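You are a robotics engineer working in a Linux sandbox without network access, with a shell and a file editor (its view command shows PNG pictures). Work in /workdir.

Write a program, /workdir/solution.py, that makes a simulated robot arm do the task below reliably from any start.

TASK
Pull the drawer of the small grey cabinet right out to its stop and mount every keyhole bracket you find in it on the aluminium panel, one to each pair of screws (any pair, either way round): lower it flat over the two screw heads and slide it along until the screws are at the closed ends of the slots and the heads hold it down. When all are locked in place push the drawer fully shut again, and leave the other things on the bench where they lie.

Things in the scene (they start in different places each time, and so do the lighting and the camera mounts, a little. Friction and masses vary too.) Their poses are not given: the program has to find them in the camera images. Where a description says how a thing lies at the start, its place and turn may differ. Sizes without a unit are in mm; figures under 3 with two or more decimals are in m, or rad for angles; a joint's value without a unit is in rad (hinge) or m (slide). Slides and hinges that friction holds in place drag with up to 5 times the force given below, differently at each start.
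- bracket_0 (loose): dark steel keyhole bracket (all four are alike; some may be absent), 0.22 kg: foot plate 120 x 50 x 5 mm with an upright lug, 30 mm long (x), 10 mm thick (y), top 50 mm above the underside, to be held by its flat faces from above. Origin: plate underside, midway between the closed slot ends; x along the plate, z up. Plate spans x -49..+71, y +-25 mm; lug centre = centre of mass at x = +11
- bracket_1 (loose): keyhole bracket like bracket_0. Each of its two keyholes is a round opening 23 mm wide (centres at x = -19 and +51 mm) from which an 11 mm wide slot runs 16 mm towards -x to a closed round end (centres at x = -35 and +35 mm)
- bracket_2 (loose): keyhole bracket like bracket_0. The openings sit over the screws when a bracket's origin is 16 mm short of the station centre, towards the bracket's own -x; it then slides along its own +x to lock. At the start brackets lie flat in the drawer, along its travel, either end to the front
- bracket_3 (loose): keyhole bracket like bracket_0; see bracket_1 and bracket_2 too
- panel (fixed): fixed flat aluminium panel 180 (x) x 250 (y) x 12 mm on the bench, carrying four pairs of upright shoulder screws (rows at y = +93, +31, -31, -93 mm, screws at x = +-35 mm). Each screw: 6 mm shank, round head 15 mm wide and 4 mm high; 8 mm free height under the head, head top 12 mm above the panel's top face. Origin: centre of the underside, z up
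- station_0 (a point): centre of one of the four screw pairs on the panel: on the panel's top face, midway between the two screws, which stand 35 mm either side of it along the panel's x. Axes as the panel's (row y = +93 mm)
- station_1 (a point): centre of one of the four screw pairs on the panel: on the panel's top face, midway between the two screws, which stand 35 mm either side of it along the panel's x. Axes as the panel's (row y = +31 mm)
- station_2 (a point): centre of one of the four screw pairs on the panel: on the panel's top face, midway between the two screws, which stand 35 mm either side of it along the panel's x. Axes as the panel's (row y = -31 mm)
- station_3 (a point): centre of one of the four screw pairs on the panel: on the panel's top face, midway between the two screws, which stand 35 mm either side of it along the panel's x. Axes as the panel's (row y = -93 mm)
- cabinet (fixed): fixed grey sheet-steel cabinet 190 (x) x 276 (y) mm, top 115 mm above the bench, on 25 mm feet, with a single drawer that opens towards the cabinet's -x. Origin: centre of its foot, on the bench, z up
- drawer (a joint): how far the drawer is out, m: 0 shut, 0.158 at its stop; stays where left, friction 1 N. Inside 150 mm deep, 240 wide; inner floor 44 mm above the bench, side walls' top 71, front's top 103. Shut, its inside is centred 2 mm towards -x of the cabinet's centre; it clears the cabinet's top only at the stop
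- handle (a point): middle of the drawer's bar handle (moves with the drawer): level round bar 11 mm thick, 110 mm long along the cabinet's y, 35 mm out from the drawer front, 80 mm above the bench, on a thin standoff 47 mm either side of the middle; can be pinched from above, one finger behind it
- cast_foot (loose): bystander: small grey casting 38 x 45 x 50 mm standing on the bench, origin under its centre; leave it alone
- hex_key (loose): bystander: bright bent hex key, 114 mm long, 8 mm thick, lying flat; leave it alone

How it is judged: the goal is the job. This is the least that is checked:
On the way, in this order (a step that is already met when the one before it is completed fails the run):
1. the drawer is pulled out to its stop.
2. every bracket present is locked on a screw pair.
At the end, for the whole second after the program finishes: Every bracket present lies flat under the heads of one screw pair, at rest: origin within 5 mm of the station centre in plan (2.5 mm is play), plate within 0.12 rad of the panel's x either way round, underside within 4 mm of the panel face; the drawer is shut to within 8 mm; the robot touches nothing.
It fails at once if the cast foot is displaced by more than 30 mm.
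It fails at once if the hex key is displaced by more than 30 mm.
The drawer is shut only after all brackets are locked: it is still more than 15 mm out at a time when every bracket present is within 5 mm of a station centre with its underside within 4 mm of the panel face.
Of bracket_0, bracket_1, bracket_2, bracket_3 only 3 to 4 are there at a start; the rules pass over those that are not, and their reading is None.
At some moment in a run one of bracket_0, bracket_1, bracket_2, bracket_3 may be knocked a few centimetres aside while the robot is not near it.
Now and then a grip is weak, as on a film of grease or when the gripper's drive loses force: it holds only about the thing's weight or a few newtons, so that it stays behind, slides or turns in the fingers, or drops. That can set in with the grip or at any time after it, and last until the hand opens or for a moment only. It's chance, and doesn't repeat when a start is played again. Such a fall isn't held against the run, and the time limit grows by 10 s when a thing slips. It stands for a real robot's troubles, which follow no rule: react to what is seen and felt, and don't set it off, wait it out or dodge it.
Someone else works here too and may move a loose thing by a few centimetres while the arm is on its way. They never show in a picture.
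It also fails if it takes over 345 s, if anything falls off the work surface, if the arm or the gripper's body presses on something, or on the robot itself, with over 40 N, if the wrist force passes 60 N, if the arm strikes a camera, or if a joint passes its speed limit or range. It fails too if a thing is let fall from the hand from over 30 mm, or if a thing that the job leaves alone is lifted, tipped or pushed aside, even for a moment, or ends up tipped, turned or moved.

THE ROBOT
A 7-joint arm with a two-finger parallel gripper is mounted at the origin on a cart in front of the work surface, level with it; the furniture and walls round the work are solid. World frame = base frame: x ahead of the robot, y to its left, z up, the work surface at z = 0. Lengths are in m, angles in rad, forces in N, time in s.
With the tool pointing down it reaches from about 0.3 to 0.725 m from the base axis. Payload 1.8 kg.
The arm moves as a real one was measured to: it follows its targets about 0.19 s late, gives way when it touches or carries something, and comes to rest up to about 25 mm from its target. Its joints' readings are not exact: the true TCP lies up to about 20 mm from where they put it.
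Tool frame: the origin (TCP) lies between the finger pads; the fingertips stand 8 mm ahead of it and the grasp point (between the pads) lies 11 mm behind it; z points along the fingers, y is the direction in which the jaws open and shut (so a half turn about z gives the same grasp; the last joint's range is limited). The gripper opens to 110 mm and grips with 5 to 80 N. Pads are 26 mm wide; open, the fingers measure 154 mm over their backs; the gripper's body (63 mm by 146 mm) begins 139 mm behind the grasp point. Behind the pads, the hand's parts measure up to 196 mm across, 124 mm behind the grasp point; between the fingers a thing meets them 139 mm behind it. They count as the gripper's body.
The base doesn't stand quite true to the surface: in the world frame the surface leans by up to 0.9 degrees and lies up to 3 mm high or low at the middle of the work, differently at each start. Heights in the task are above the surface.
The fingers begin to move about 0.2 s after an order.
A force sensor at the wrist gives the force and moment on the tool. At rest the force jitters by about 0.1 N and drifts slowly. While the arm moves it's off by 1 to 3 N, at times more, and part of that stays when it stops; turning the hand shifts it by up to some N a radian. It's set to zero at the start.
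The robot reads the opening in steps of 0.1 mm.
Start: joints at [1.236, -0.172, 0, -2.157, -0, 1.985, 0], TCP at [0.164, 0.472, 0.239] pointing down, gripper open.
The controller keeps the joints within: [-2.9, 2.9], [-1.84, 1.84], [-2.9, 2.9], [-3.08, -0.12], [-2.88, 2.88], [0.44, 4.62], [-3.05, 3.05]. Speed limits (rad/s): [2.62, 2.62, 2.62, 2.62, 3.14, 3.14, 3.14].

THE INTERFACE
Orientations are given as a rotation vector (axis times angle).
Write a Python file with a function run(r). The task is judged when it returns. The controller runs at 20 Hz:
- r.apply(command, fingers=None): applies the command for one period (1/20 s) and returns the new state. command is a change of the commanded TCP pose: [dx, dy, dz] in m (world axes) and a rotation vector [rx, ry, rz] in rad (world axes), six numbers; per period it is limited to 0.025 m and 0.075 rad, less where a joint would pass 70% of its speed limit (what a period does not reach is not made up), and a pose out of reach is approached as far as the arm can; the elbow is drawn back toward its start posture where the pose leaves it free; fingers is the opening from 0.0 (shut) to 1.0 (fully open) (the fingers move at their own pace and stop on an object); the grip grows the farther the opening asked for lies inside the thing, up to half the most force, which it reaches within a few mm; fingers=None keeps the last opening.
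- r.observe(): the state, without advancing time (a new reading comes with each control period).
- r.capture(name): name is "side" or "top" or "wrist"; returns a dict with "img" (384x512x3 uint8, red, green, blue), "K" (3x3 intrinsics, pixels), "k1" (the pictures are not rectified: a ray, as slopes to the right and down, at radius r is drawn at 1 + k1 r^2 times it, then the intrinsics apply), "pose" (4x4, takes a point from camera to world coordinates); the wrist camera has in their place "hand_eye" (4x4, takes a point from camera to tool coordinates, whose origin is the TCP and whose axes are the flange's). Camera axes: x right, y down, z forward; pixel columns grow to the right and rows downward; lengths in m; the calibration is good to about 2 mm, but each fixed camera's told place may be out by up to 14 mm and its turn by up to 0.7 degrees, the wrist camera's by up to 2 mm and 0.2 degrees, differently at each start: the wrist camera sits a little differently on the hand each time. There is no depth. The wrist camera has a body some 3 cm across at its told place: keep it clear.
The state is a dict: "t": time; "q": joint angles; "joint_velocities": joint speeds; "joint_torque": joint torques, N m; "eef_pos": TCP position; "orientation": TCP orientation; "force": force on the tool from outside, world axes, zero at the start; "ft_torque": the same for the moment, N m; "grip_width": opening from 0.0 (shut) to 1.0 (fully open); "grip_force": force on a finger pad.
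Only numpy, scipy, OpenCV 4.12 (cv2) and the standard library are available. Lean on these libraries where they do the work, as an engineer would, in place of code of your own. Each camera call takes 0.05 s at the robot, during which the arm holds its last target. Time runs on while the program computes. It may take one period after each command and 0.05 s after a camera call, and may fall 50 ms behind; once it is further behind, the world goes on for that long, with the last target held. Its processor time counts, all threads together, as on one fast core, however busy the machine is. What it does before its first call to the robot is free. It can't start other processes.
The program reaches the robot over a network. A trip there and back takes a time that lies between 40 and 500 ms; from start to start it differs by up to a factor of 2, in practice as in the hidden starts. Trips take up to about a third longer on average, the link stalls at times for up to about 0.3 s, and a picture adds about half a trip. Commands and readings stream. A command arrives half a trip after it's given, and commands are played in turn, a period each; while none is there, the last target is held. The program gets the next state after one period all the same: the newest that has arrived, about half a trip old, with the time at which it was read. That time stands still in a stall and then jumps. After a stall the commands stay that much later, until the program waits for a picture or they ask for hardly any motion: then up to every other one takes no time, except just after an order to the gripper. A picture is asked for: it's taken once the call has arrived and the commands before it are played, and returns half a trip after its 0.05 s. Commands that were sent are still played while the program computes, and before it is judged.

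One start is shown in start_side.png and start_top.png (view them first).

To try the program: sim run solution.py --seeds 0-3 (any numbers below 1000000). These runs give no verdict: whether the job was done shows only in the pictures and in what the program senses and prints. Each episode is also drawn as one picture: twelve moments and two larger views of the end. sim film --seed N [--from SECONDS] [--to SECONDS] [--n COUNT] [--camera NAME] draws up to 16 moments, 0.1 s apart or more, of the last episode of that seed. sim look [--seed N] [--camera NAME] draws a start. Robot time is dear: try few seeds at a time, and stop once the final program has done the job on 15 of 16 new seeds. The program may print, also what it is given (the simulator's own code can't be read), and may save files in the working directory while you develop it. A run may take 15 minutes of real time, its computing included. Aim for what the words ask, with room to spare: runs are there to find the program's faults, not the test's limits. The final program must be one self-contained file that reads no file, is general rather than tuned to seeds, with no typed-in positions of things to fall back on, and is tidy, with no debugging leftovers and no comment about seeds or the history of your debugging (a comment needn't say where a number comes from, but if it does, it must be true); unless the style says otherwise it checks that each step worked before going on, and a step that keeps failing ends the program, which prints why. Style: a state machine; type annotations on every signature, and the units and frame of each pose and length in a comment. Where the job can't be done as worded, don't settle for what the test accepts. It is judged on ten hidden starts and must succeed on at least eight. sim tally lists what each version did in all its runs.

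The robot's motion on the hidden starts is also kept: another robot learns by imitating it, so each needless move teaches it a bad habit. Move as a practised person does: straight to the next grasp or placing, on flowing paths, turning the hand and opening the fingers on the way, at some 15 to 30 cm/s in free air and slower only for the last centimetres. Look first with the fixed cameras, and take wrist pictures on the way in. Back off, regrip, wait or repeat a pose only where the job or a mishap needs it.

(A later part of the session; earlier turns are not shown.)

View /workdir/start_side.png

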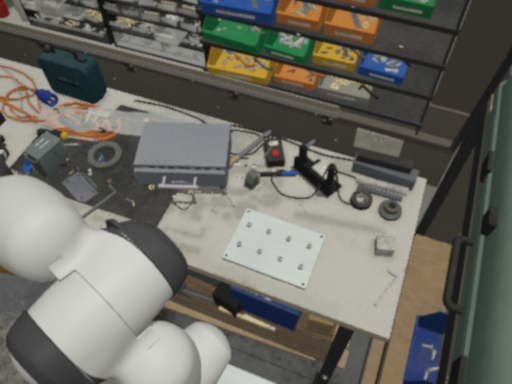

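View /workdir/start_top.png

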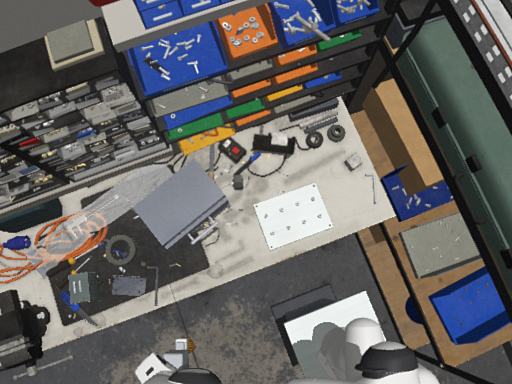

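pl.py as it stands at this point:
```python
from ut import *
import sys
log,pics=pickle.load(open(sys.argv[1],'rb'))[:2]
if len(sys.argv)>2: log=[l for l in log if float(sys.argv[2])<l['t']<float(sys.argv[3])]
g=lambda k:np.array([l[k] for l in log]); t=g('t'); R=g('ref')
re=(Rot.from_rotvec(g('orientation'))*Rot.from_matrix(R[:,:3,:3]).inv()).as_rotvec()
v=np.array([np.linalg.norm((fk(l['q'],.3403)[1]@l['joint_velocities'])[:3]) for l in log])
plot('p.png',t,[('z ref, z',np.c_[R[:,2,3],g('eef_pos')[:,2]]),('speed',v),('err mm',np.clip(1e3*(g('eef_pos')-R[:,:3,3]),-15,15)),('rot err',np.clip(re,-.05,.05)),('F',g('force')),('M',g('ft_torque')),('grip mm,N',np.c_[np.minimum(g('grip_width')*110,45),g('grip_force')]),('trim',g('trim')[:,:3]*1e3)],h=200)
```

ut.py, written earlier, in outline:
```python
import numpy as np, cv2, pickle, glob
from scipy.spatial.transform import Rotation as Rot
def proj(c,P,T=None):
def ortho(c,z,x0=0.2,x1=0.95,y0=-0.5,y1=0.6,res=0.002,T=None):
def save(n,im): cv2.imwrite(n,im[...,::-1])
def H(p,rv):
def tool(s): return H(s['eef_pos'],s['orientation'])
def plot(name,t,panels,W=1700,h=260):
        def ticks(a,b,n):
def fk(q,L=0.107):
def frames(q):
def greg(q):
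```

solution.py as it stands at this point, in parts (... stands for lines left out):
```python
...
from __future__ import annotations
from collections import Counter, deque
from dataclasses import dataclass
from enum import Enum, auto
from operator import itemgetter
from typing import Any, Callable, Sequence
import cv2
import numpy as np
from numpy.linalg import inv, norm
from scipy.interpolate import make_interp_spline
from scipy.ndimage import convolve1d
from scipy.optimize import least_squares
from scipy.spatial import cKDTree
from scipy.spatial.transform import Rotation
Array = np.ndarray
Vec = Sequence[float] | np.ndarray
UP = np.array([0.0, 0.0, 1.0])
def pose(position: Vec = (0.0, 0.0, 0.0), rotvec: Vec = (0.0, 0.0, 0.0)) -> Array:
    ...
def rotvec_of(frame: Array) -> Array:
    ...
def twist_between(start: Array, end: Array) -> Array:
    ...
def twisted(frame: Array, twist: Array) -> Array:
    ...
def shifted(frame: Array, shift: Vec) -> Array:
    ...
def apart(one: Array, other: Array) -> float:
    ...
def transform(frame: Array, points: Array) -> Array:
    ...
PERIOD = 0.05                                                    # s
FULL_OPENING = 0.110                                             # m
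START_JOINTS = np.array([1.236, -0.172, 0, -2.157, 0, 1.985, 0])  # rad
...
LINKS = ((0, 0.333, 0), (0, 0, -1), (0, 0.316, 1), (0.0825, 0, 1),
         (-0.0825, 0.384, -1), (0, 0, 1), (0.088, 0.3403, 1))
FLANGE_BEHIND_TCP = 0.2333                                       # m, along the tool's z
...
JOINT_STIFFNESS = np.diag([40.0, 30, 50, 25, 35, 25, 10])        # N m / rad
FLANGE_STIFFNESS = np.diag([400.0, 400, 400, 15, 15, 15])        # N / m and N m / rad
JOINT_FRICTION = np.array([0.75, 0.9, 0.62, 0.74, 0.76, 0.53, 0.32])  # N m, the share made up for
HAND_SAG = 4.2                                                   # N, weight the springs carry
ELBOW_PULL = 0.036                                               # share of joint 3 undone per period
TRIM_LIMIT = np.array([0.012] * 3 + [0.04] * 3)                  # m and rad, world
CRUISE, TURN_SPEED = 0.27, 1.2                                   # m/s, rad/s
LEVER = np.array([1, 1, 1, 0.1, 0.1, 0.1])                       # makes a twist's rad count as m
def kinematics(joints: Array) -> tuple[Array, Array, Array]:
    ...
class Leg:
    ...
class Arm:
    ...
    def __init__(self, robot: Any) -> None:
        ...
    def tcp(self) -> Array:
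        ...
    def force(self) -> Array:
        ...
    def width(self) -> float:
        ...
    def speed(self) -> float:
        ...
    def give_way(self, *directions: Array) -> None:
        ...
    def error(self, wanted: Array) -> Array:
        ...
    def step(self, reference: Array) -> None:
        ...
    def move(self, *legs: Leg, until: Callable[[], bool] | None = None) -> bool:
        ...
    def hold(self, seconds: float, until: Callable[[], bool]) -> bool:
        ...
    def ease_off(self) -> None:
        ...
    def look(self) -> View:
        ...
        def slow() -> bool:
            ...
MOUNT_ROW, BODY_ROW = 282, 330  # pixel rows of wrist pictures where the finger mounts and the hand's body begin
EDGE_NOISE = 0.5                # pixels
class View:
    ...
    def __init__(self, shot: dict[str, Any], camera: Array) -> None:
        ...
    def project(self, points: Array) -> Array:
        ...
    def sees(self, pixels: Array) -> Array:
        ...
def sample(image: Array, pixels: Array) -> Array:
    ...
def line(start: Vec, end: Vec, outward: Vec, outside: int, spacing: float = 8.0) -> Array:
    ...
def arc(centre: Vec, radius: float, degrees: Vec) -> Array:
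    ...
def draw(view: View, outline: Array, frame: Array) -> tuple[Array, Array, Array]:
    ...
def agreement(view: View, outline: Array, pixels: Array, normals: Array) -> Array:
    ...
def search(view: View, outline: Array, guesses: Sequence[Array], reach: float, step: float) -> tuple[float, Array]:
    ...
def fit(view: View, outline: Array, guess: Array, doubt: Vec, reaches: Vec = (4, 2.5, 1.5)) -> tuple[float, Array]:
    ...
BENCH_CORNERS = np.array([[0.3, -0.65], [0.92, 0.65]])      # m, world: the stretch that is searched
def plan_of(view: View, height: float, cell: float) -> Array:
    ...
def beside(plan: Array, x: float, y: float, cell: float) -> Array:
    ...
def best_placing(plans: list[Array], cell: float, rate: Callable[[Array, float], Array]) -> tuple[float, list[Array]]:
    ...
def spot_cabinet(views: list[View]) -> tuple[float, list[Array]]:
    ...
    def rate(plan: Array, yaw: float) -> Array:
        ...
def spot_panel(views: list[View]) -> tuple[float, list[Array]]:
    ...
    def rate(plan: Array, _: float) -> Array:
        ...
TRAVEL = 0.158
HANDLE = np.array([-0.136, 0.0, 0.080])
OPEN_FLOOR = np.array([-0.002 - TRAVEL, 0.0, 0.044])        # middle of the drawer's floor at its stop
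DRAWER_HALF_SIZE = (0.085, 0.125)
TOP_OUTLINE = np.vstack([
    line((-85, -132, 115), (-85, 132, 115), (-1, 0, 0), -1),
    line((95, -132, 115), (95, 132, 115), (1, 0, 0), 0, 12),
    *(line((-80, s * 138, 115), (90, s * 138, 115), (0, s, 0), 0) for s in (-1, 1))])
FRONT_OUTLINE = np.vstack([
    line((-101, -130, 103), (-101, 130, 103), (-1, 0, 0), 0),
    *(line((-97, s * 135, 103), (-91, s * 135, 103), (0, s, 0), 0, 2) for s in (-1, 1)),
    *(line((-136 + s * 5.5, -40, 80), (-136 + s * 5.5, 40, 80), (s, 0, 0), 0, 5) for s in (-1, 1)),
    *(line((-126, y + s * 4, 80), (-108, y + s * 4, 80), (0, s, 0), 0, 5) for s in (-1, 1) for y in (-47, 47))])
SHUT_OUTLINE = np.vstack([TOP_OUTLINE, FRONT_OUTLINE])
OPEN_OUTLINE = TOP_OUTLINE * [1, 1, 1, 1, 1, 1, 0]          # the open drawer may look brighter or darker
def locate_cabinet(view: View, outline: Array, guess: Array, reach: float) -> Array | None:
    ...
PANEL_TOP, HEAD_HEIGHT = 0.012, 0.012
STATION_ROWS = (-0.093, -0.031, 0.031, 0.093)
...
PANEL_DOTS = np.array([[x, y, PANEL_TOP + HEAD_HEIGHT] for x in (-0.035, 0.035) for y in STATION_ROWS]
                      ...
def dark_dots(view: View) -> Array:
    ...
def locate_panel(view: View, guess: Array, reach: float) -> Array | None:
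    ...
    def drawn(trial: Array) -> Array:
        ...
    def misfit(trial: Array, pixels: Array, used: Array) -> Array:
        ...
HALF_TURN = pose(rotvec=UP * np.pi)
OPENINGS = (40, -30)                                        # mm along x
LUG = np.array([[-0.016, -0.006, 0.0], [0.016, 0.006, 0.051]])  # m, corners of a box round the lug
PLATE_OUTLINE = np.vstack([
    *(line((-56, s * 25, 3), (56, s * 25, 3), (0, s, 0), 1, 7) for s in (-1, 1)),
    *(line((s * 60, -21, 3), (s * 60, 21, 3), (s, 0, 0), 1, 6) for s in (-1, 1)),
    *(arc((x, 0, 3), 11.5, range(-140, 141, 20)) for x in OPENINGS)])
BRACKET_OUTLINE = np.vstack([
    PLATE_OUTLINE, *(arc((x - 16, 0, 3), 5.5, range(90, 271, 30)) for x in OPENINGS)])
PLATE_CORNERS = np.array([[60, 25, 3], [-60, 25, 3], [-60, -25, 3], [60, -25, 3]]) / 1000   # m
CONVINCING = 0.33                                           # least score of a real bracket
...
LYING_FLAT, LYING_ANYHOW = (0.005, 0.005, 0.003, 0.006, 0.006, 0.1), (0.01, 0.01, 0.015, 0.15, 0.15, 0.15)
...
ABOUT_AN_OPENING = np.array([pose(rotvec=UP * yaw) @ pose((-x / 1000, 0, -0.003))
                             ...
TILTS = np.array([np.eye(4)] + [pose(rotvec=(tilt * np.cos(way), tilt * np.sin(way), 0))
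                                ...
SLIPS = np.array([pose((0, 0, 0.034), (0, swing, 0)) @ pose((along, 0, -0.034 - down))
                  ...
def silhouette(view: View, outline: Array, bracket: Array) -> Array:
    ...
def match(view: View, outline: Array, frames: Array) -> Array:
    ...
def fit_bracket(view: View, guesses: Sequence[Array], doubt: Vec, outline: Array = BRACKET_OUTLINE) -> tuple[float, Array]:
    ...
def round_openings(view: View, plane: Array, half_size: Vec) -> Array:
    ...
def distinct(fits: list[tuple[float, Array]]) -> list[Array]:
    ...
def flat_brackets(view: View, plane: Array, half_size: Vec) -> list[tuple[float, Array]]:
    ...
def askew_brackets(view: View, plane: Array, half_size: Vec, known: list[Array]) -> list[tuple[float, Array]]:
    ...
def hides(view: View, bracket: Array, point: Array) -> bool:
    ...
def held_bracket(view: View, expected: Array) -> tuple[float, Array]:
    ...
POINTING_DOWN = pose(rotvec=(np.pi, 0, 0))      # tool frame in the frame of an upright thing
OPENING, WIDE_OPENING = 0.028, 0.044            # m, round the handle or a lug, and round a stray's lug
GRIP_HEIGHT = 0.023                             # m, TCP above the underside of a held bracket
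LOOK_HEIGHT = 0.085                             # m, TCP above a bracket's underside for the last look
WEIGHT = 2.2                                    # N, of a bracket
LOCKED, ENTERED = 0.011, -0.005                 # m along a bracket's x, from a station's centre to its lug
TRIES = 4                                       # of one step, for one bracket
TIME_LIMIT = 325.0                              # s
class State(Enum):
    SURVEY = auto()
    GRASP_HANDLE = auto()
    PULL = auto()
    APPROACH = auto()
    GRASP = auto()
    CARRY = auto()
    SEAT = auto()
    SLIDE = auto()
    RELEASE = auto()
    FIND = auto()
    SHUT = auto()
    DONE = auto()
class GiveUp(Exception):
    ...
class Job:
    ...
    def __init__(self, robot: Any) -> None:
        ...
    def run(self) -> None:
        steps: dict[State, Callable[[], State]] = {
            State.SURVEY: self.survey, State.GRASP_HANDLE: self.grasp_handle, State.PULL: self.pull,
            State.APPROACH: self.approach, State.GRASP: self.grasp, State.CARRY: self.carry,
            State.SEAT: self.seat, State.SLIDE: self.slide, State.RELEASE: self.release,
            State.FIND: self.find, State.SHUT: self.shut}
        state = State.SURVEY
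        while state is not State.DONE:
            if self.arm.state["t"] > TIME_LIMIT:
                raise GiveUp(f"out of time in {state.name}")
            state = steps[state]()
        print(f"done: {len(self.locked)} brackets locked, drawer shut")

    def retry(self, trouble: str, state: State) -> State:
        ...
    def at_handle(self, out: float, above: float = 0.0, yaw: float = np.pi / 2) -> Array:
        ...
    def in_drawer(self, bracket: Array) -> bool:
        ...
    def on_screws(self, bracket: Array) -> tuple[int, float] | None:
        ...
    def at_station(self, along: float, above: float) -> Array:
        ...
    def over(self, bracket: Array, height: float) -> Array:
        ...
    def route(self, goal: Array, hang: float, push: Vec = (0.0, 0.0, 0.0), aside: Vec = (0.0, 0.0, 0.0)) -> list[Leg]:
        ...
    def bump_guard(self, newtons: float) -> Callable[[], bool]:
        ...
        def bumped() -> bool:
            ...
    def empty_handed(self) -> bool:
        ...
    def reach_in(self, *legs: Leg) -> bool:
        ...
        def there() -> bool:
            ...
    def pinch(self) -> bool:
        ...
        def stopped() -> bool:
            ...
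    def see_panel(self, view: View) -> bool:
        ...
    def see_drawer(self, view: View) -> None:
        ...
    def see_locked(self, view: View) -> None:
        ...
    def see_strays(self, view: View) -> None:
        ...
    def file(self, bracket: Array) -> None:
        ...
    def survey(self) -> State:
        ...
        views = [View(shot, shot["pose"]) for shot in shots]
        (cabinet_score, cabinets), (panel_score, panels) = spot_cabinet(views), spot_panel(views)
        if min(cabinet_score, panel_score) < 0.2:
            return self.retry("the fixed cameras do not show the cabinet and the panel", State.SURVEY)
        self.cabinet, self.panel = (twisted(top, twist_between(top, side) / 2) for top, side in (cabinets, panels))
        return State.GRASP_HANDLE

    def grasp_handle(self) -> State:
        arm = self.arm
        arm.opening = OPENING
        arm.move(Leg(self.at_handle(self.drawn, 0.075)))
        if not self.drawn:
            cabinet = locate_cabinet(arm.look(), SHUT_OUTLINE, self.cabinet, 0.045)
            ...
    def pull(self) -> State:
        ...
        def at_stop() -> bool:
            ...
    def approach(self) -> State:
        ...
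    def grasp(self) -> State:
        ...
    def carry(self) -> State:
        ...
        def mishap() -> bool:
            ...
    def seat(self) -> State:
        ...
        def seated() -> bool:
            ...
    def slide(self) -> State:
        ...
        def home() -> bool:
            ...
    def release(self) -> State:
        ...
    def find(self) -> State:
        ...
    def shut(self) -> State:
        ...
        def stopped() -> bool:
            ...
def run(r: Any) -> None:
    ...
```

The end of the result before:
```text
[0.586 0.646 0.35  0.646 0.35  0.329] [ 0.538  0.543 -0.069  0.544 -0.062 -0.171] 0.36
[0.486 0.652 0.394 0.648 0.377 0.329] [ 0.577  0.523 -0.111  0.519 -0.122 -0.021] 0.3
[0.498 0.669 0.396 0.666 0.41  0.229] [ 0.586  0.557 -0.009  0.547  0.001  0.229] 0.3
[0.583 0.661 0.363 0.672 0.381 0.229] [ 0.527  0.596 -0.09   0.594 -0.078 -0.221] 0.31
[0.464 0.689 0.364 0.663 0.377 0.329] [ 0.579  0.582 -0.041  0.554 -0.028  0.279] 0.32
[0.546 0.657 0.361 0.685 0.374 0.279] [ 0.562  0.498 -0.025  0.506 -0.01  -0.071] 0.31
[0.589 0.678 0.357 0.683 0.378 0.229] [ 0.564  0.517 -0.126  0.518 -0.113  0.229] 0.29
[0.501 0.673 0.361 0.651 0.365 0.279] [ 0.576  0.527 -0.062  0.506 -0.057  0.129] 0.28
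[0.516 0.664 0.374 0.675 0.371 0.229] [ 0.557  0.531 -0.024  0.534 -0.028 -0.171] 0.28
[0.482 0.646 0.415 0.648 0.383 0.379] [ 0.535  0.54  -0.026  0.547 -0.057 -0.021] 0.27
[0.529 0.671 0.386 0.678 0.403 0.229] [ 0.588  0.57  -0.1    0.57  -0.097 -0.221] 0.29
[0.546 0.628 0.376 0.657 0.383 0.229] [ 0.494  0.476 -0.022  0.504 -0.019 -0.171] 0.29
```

```bash
cd /workdir; time sim run dev.py --seeds 0
```

```text
seed 0: ran (57.16 s, 0.49 s of it while the program computed)
  peaks (forces smoothed over 0.04 s; joint_speed as a share of its limit): {'wrist_N': 15.2, 'joint_speed': 0.33}; upsets: ['bracket_0 knocked at 51.2 s']
  printed:
    7.5 pull drawn 158.0 loose 4 cab moved [15.4 -2.5 14.6  7.4  1.8 15. ]
    17.6 held 0.60 [ 1.2 -1.2  0.4] [-0.   0.2  0.1] pan [-4.6 -9.4 -4.3] seat err [-1.8  1.9  2.8]
          locked 0:[ 1.9 -1.7 -1.2] loose 3 of 4
    28.7 held 0.68 [-2.   1.2  0.1] [-0.2  0.3  0.5] pan [3.1 0.4 1.4] seat err [-2.1  0.2  2.1]
          locked 0:[ 2.3 -1.8 -1.7] 1:[ 1.4  1.8 -1.4] loose 2 of 4
    39.2 held 0.70 [ 1.9 -1.3  0.4] [ 0.   0.1 -4.4] pan [2.1 1.1 1. ] seat err [-1.8 -0.3  3.5]
          locked 0:[ 1.5 -2.8 -2.1] 1:[ 1.5  1.5 -2.1] 2:[ 1.7 -1.4 -1.9] loose 1 of 4
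    49.6 held 0.64 [-3.   1.2  0.2] [-0.2  0.1  2. ] pan [ 2.7  0.1 -0.2] seat err [-2.3 -0.   3.1]
          locked 0:[ 2.  -3.4 -2.2] 1:[ 1.4  1.2 -1.3] 2:[ 2.  -1.5 -1.4] 3:[ 1.3  0.5 -2.3] loose 0 of 4
    55.3 shut drawn -4.0 loose 0
    done: 4 brackets locked, drawer shut
    data/run_377601.pkl
seed 0 drawn, picture: /workdir/pics/film_15_0.png
1 run

real	1m12.282s
user	0m0.019s
sys	0m0.015s
```

View /workdir/pics/film_15_0.png

```bash
cd /workdir; python3 pl.py data/run_377601.pkl 0 30; cat > sh.py <<'E'
from ut import *
import solution as S,sys
log,pics=pickle.load(open(sys.argv[1],'rb'))
print([(i,c['tag'],round(c['s']['t'],1)) for i,c in enumerate(pics)])
ims=[]
for i in map(int,sys.argv[2].split(',')):
    c=pics[i]; j=pics[min(i+1,len(pics)-1)]['job']; v=S.View(c,tool(c['s'])@c['hand_eye'] if 'hand_eye' in c else c['pose']); it=[]
    if c['tag']=='seat':
        s,B=S.held_bracket(v,tool(c['s'])@c['job']['held']); it=[(S.silhouette(v,S.BRACKET_OUTLINE,B),B),(S.PANEL_DOTS,j['panel'])]
    elif c['tag']=='release': it=[(S.silhouette(v,S.PLATE_OUTLINE,j['panel']@L),j['panel']@L) for L in j['locked'].values()]+[(S.PANEL_DOTS,j['panel'])]
    elif c['tag'] in('shut','grasp_handle'): it=[(S.SHUT_OUTLINE,j['cabinet'])]
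    else: it=[(S.silhouette(v,S.BRACKET_OUTLINE,B),B) for B in j['loose']+[j['target']]]+[(S.OPEN_OUTLINE,j['cabinet'])]
    im=(overlay(S,v,it,3,(70,70,390,310),1.4) if len(sys.argv)<4 else overlay(S,v,it,2,(0,0,512,340),1.4)).copy(); cv2.putText(im,'%d %s %.1f'%(i,c['tag'],c['s']['t']),(5,25),0,.8,(255,255,0),2); ims.append(im)
if len(ims)%2: ims.append(0*ims[0])
save('o.png',np.vstack([np.hstack(ims[i:i+2]) for i in range(0,len(ims),2)]))
E
python3 sh.py data/run_377601.pkl 5,6,14,15,16,18
```

View /workdir/o.png

View /workdir/p.png

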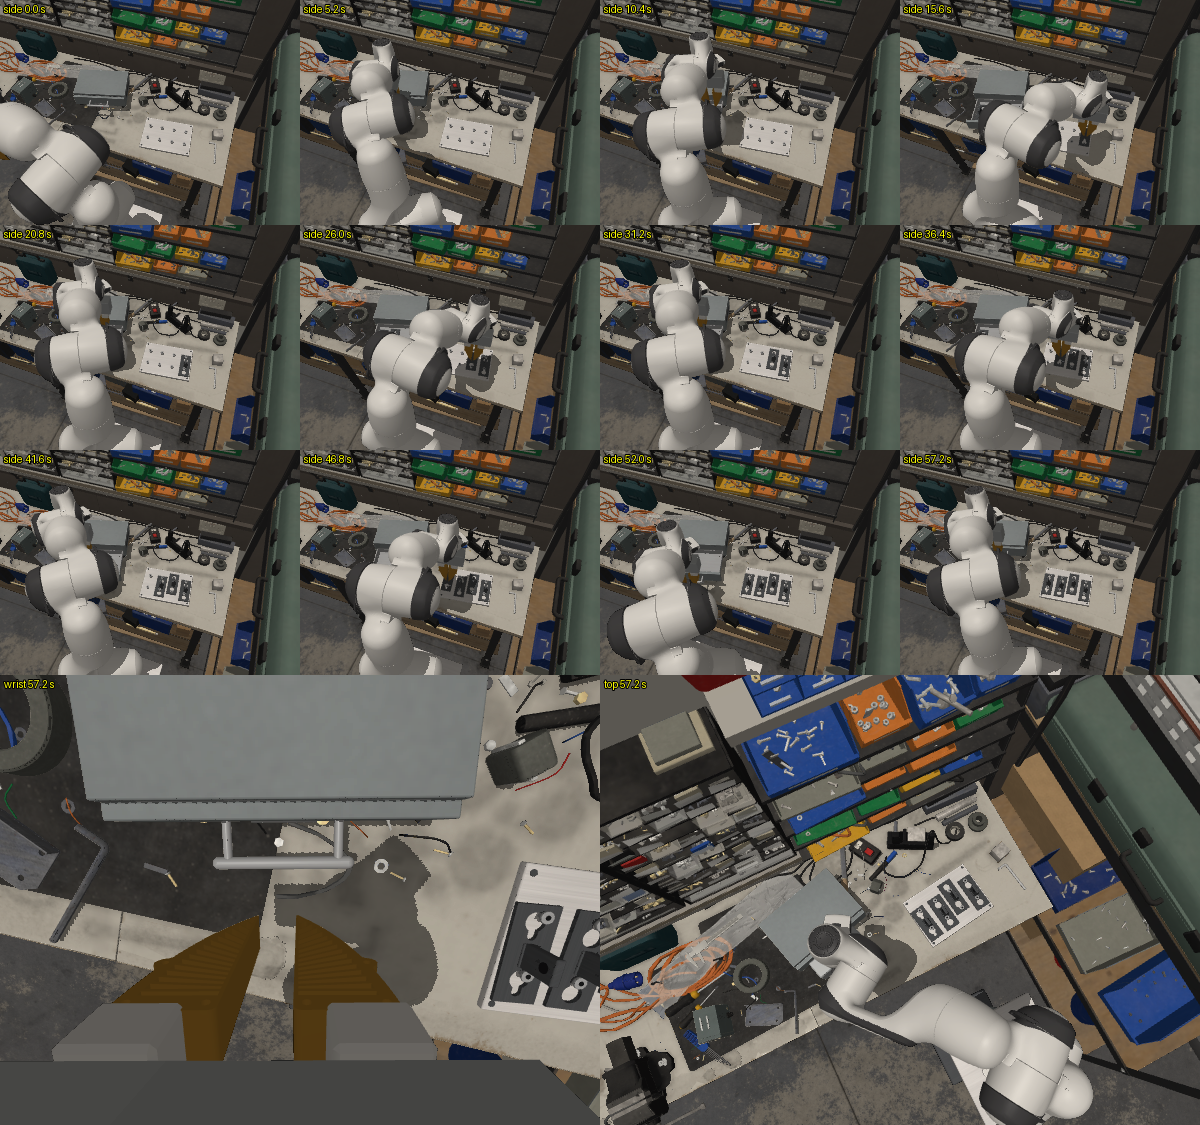

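```text
[(0, 'survey', 0.2), (1, 'survey', 0.4), (2, 'grasp_handle', 3.3), (3, 'pull', 7.5), (4, 'approach', 10.0), (5, 'seat', 14.7), (6, 'release', 17.6), (7, 'approach', 20.5), (8, 'seat', 25.7), (9, 'release', 28.7), (10, 'approach', 32.1), (11, 'seat', 36.7), (12, 'release', 39.2), (13, 'approach', 42.2), (14, 'seat', 47.1), (15, 'release', 49.6), (16, 'shut', 55.3), (17, 'end', 55.5), (18, 'end', 55.8)]
```

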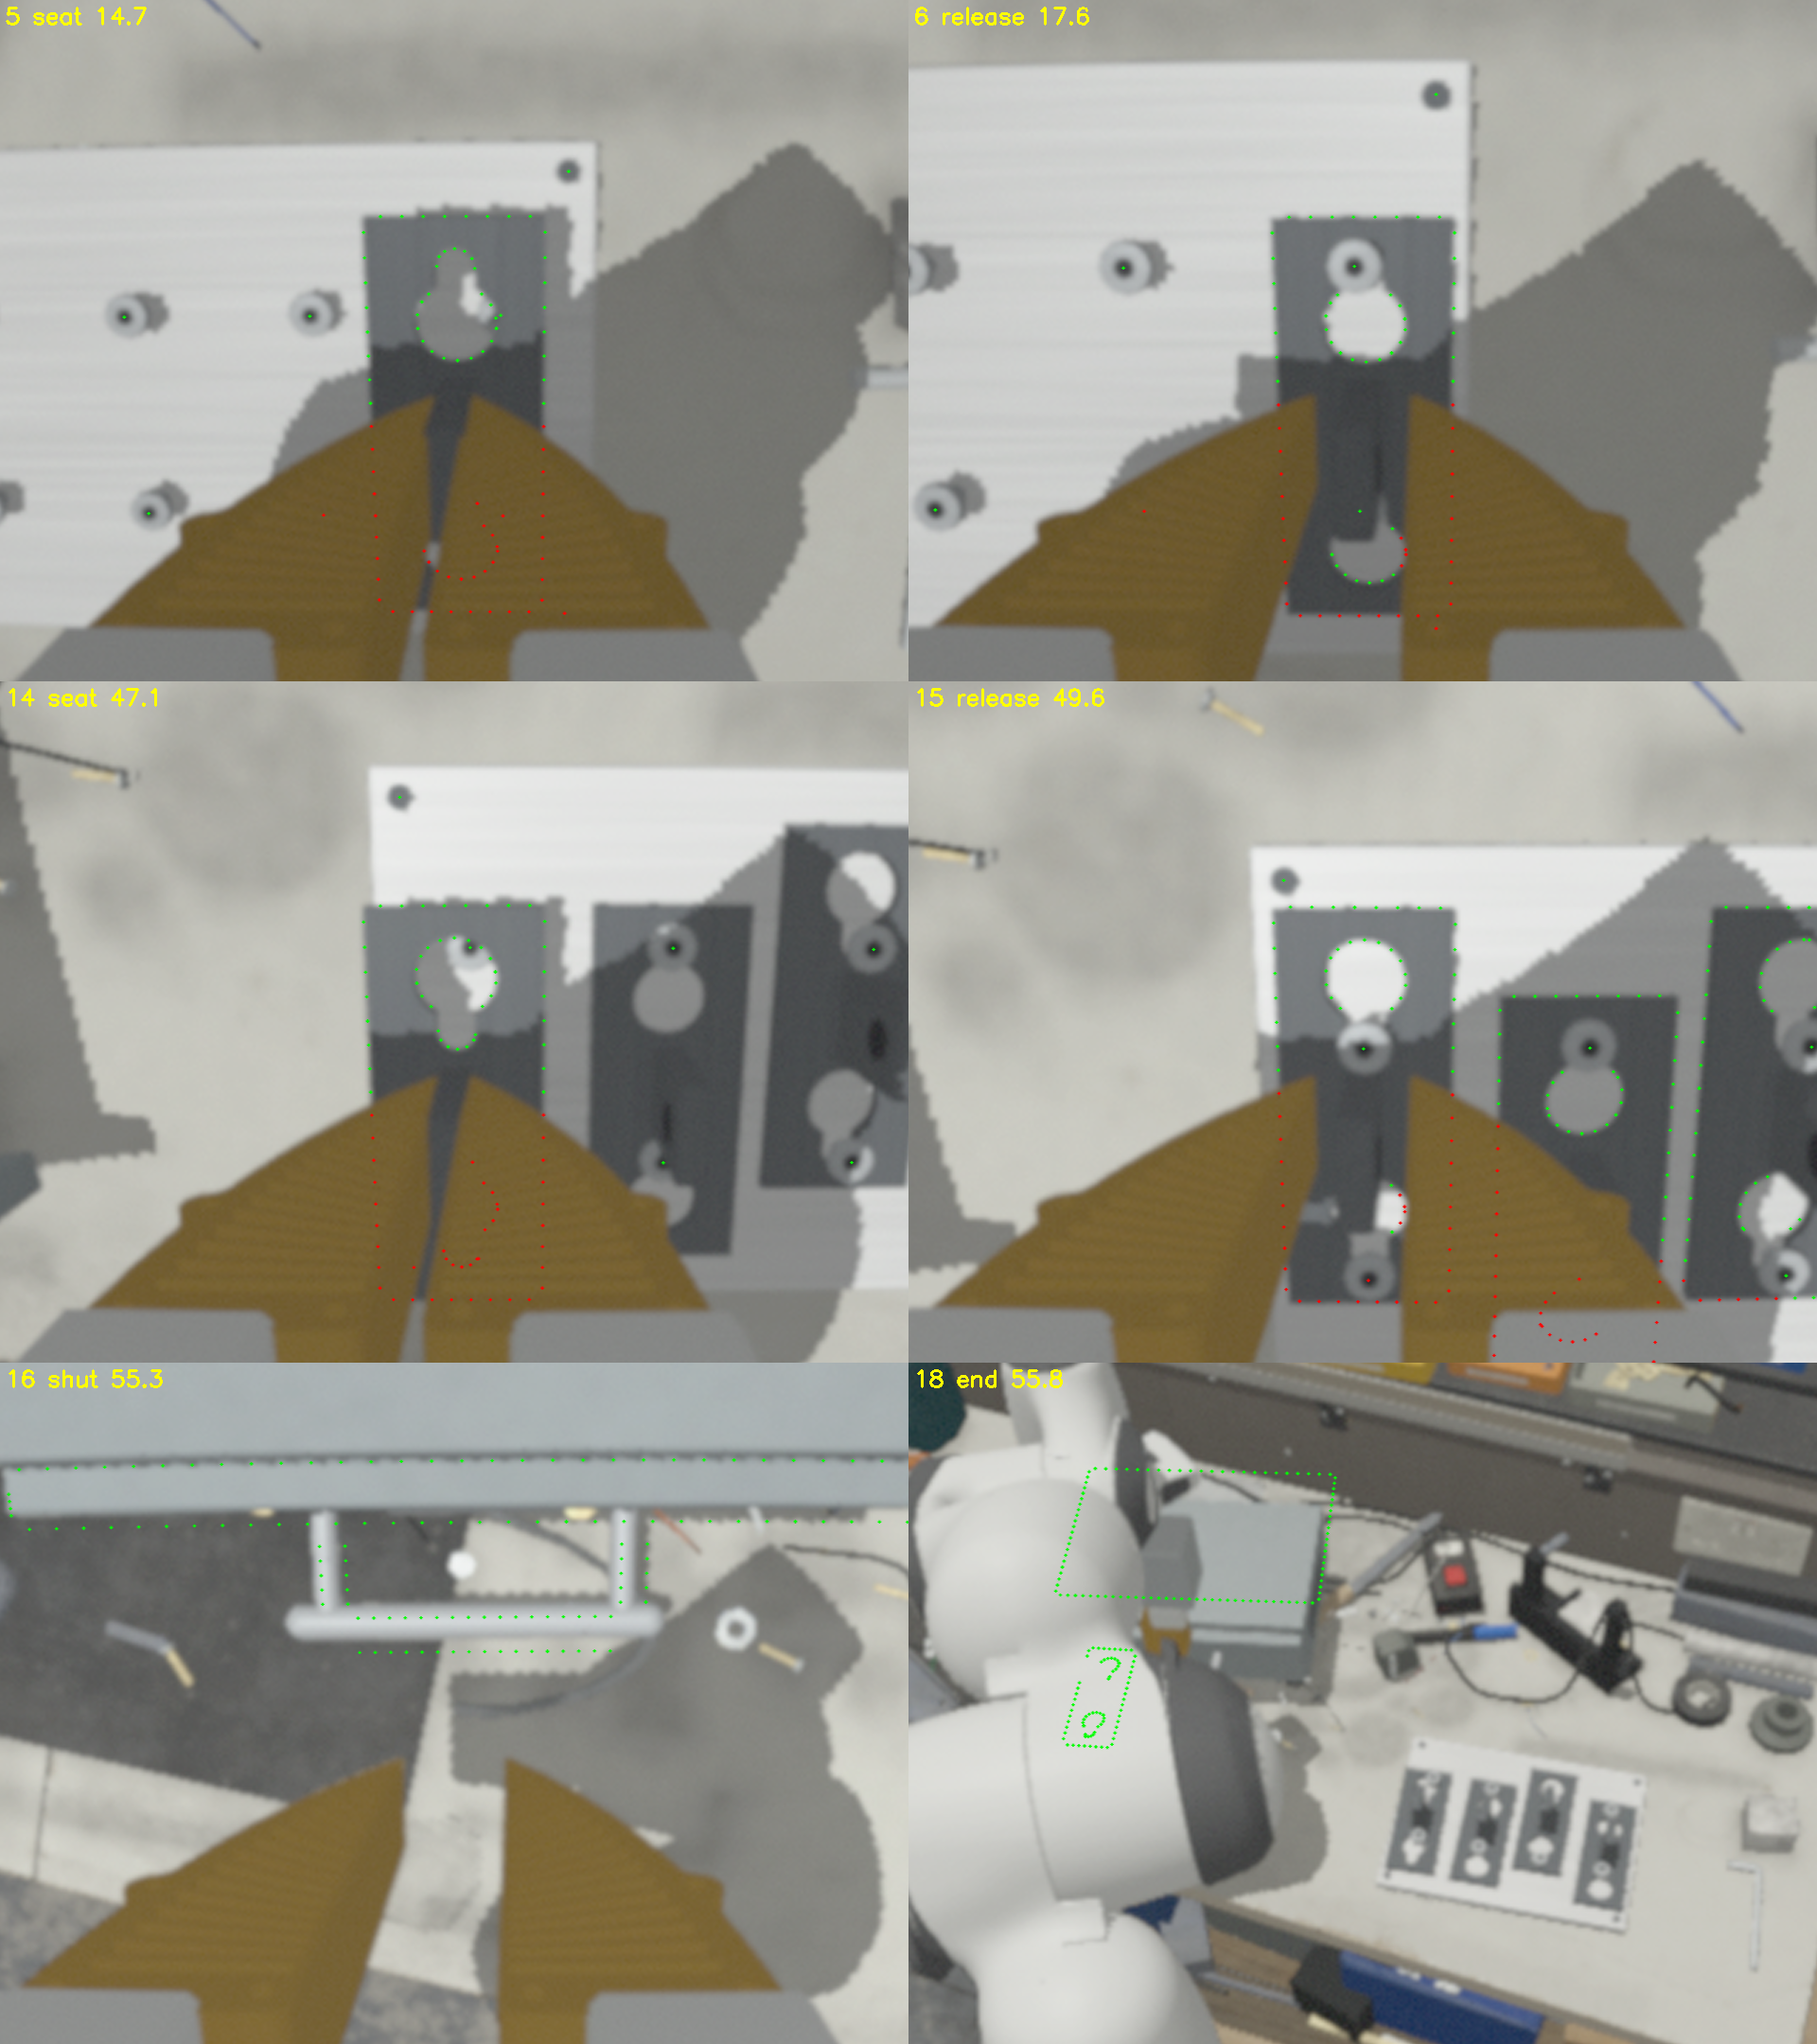

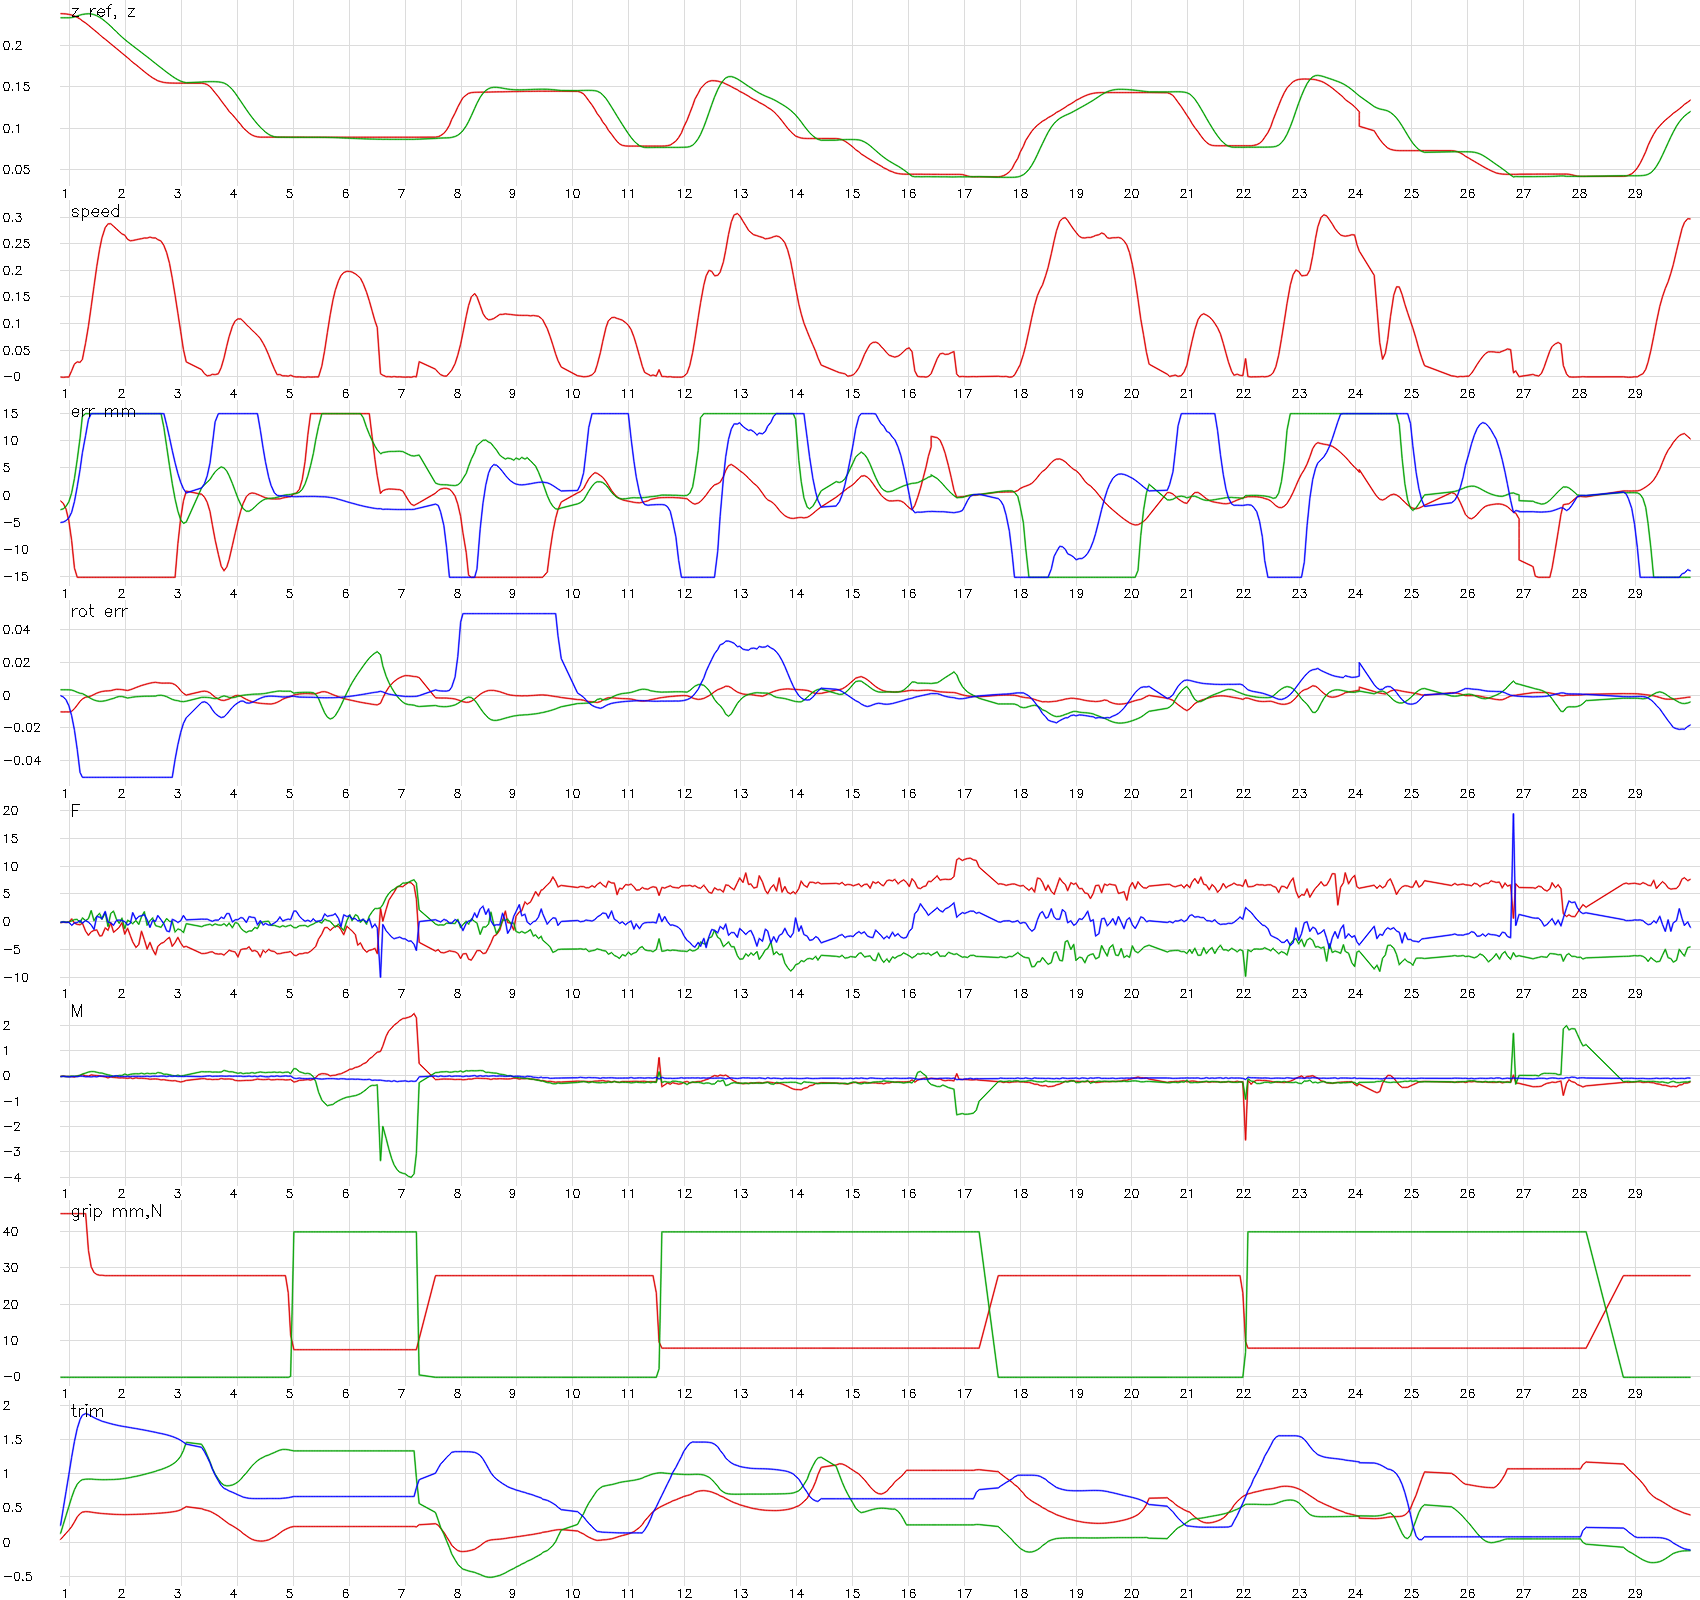

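```bash
cd /workdir; cat > a7.py <<'E'
from ut import *
import solution as S
from scipy.optimize import least_squares
log,pics=pickle.load(open('data/ex1.pkl','rb')); obs=[]
for c in pics[4:]:
    v=S.View(c,tool(c['s'])@c['hand_eye']); P=S.locate_panel(v,S.pose([.53,-.068,.011],[0,-.02,.14]),.015); d=S.dark_dots(v)
    g,j=S.cKDTree(d).query(v.project(S.transform(P,S.PANEL_DOTS))); obs.append((v,P,d[j],g<1))
def res(x):
    D=S.PANEL_DOTS.copy(); D[8:]+=np.sign(D[8:])*x[:3]*1e-3
    return np.concatenate([(v.project(S.transform(P@S.pose(y[:3]*1e-3,y[3:]*1e-2),D))-d)[m].ravel() for (v,P,d,m),y in zip(obs,x[3:].reshape(-1,6))])
r=least_squares(res,np.zeros(3+6*len(obs)),loss='soft_l1',f_scale=.1); print(r.x[:3],r.x[3:].reshape(-1,6).mean(0),r.fun.std(),res(0*r.x).std())
log,pics=pickle.load(open('data/run_377601.pkl','rb'))
O=np.vstack([*(S.line((s*90,-120,12),(s*90,120,12),(s,0,0),0,12) for s in(-1,1)),*(S.line((-85,s*125,12),(85,s*125,12),(0,s,0),0,12) for s in(-1,1))])
Dt=np.vstack([S.arc(1000*d,4.5,range(0,360,30))*[1,1,1,1,1,1,-1] for d in S.PANEL_DOTS[8:]])
V=[S.View(c,c['pose']) for c in pics[:2]]; Ps=S.spot_panel(V)[1]; ims=[]
for v0,P,c in zip(V,Ps,pics[-2:]):
    s,P=S.search(v0,Dt,[P@S.pose(rotvec=[0,0,y]) for y in(-.03,0,.03)],.009,.0015); f,P=S.fit(v0,Dt,P,(.005,.005,.015,.01,.01,.05),(1.5,1,1))
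    v=S.View(c,c['pose']); it=[(Dt,P)]; print(s,f,P[:3,3])
    for k,L in c['job']['locked'].items():
        g=S.search(v,S.PLATE_OUTLINE,[P@L],.02,.002)[1]; f,B=S.fit(v,S.silhouette(v,S.PLATE_OUTLINE,g),g,(.005,.005,.0001,.001,.001,.05),(1.5,1,1)); it.append((S.PLATE_OUTLINE,B))
        print(k,f,(np.linalg.inv(P@L)@B)[:3,3]*1e3)
    u=v.project(P[:3,3]).astype(int); ims.append(overlay(S,v,it,8,(u[0]-60,u[1]-50,u[0]+60,u[1]+50)))
save('o.png',np.hstack(ims))
# inertia / damping seen at the TCP
g=lambda k:np.array([l[k] for l in log]); t=g('t'); q=g('q'); qd=g('joint_velocities'); jt=g('joint_torque'); A=[];b=[]
for i in range(1,len(t)-1):
    if abs(t[i+1]-t[i-1]-.1)<.02 and log[i]['tag'] in('approach','grasp_handle'):
        a=(qd[i+1]-qd[i-1])/(t[i+1]-t[i-1]); J=fk(q[i])[1][:3]; m=abs(qd[i])>.02
        A.append(np.c_[J.T@J@a,a,np.diag(np.sign(qd[i])),greg(q[i])][m]); b.append(jt[i][m])
print(np.linalg.lstsq(np.vstack(A),np.concatenate(b),rcond=1e-4)[0][:9])
E
python3 a7.py
```

View /workdir/o.png

```text
[ 0.0008 -0.059  -0.126 ] [ 0.0292 -0.0097  0.1265 -0.0487 -0.0185  0.0198] 0.11922227593117928 0.1206454072422616
0.45141467452049255 1.0 [ 0.5276 -0.0614  0.0031]
0 1.0 [-0.3152 -1.6217 -0.0007]
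1 1.0 [-0.5748  0.4181 -0.0007]
2 1.0 [-0.0482 -0.3444 -0.0003]
3 0.9125 [-25.4275   3.2942  -0.0008]
0.31392189860343933 0.8541666666666666 [ 0.5123 -0.0538 -0.0094]
0 0.8181818181818182 [-1.7925 -0.7487 -0.0009]
1 0.9620253164556962 [ 1.5724  0.1338 -0.0011]
2 0.971830985915493 [-1.6933  0.6548 -0.0012]
3 0.8533333333333334 [-22.6125   3.0484  -0.0019]
[5.4502 0.1125 0.9592 1.1081 0.8341 0.8655 0.8575 0.5729 0.3658]
```

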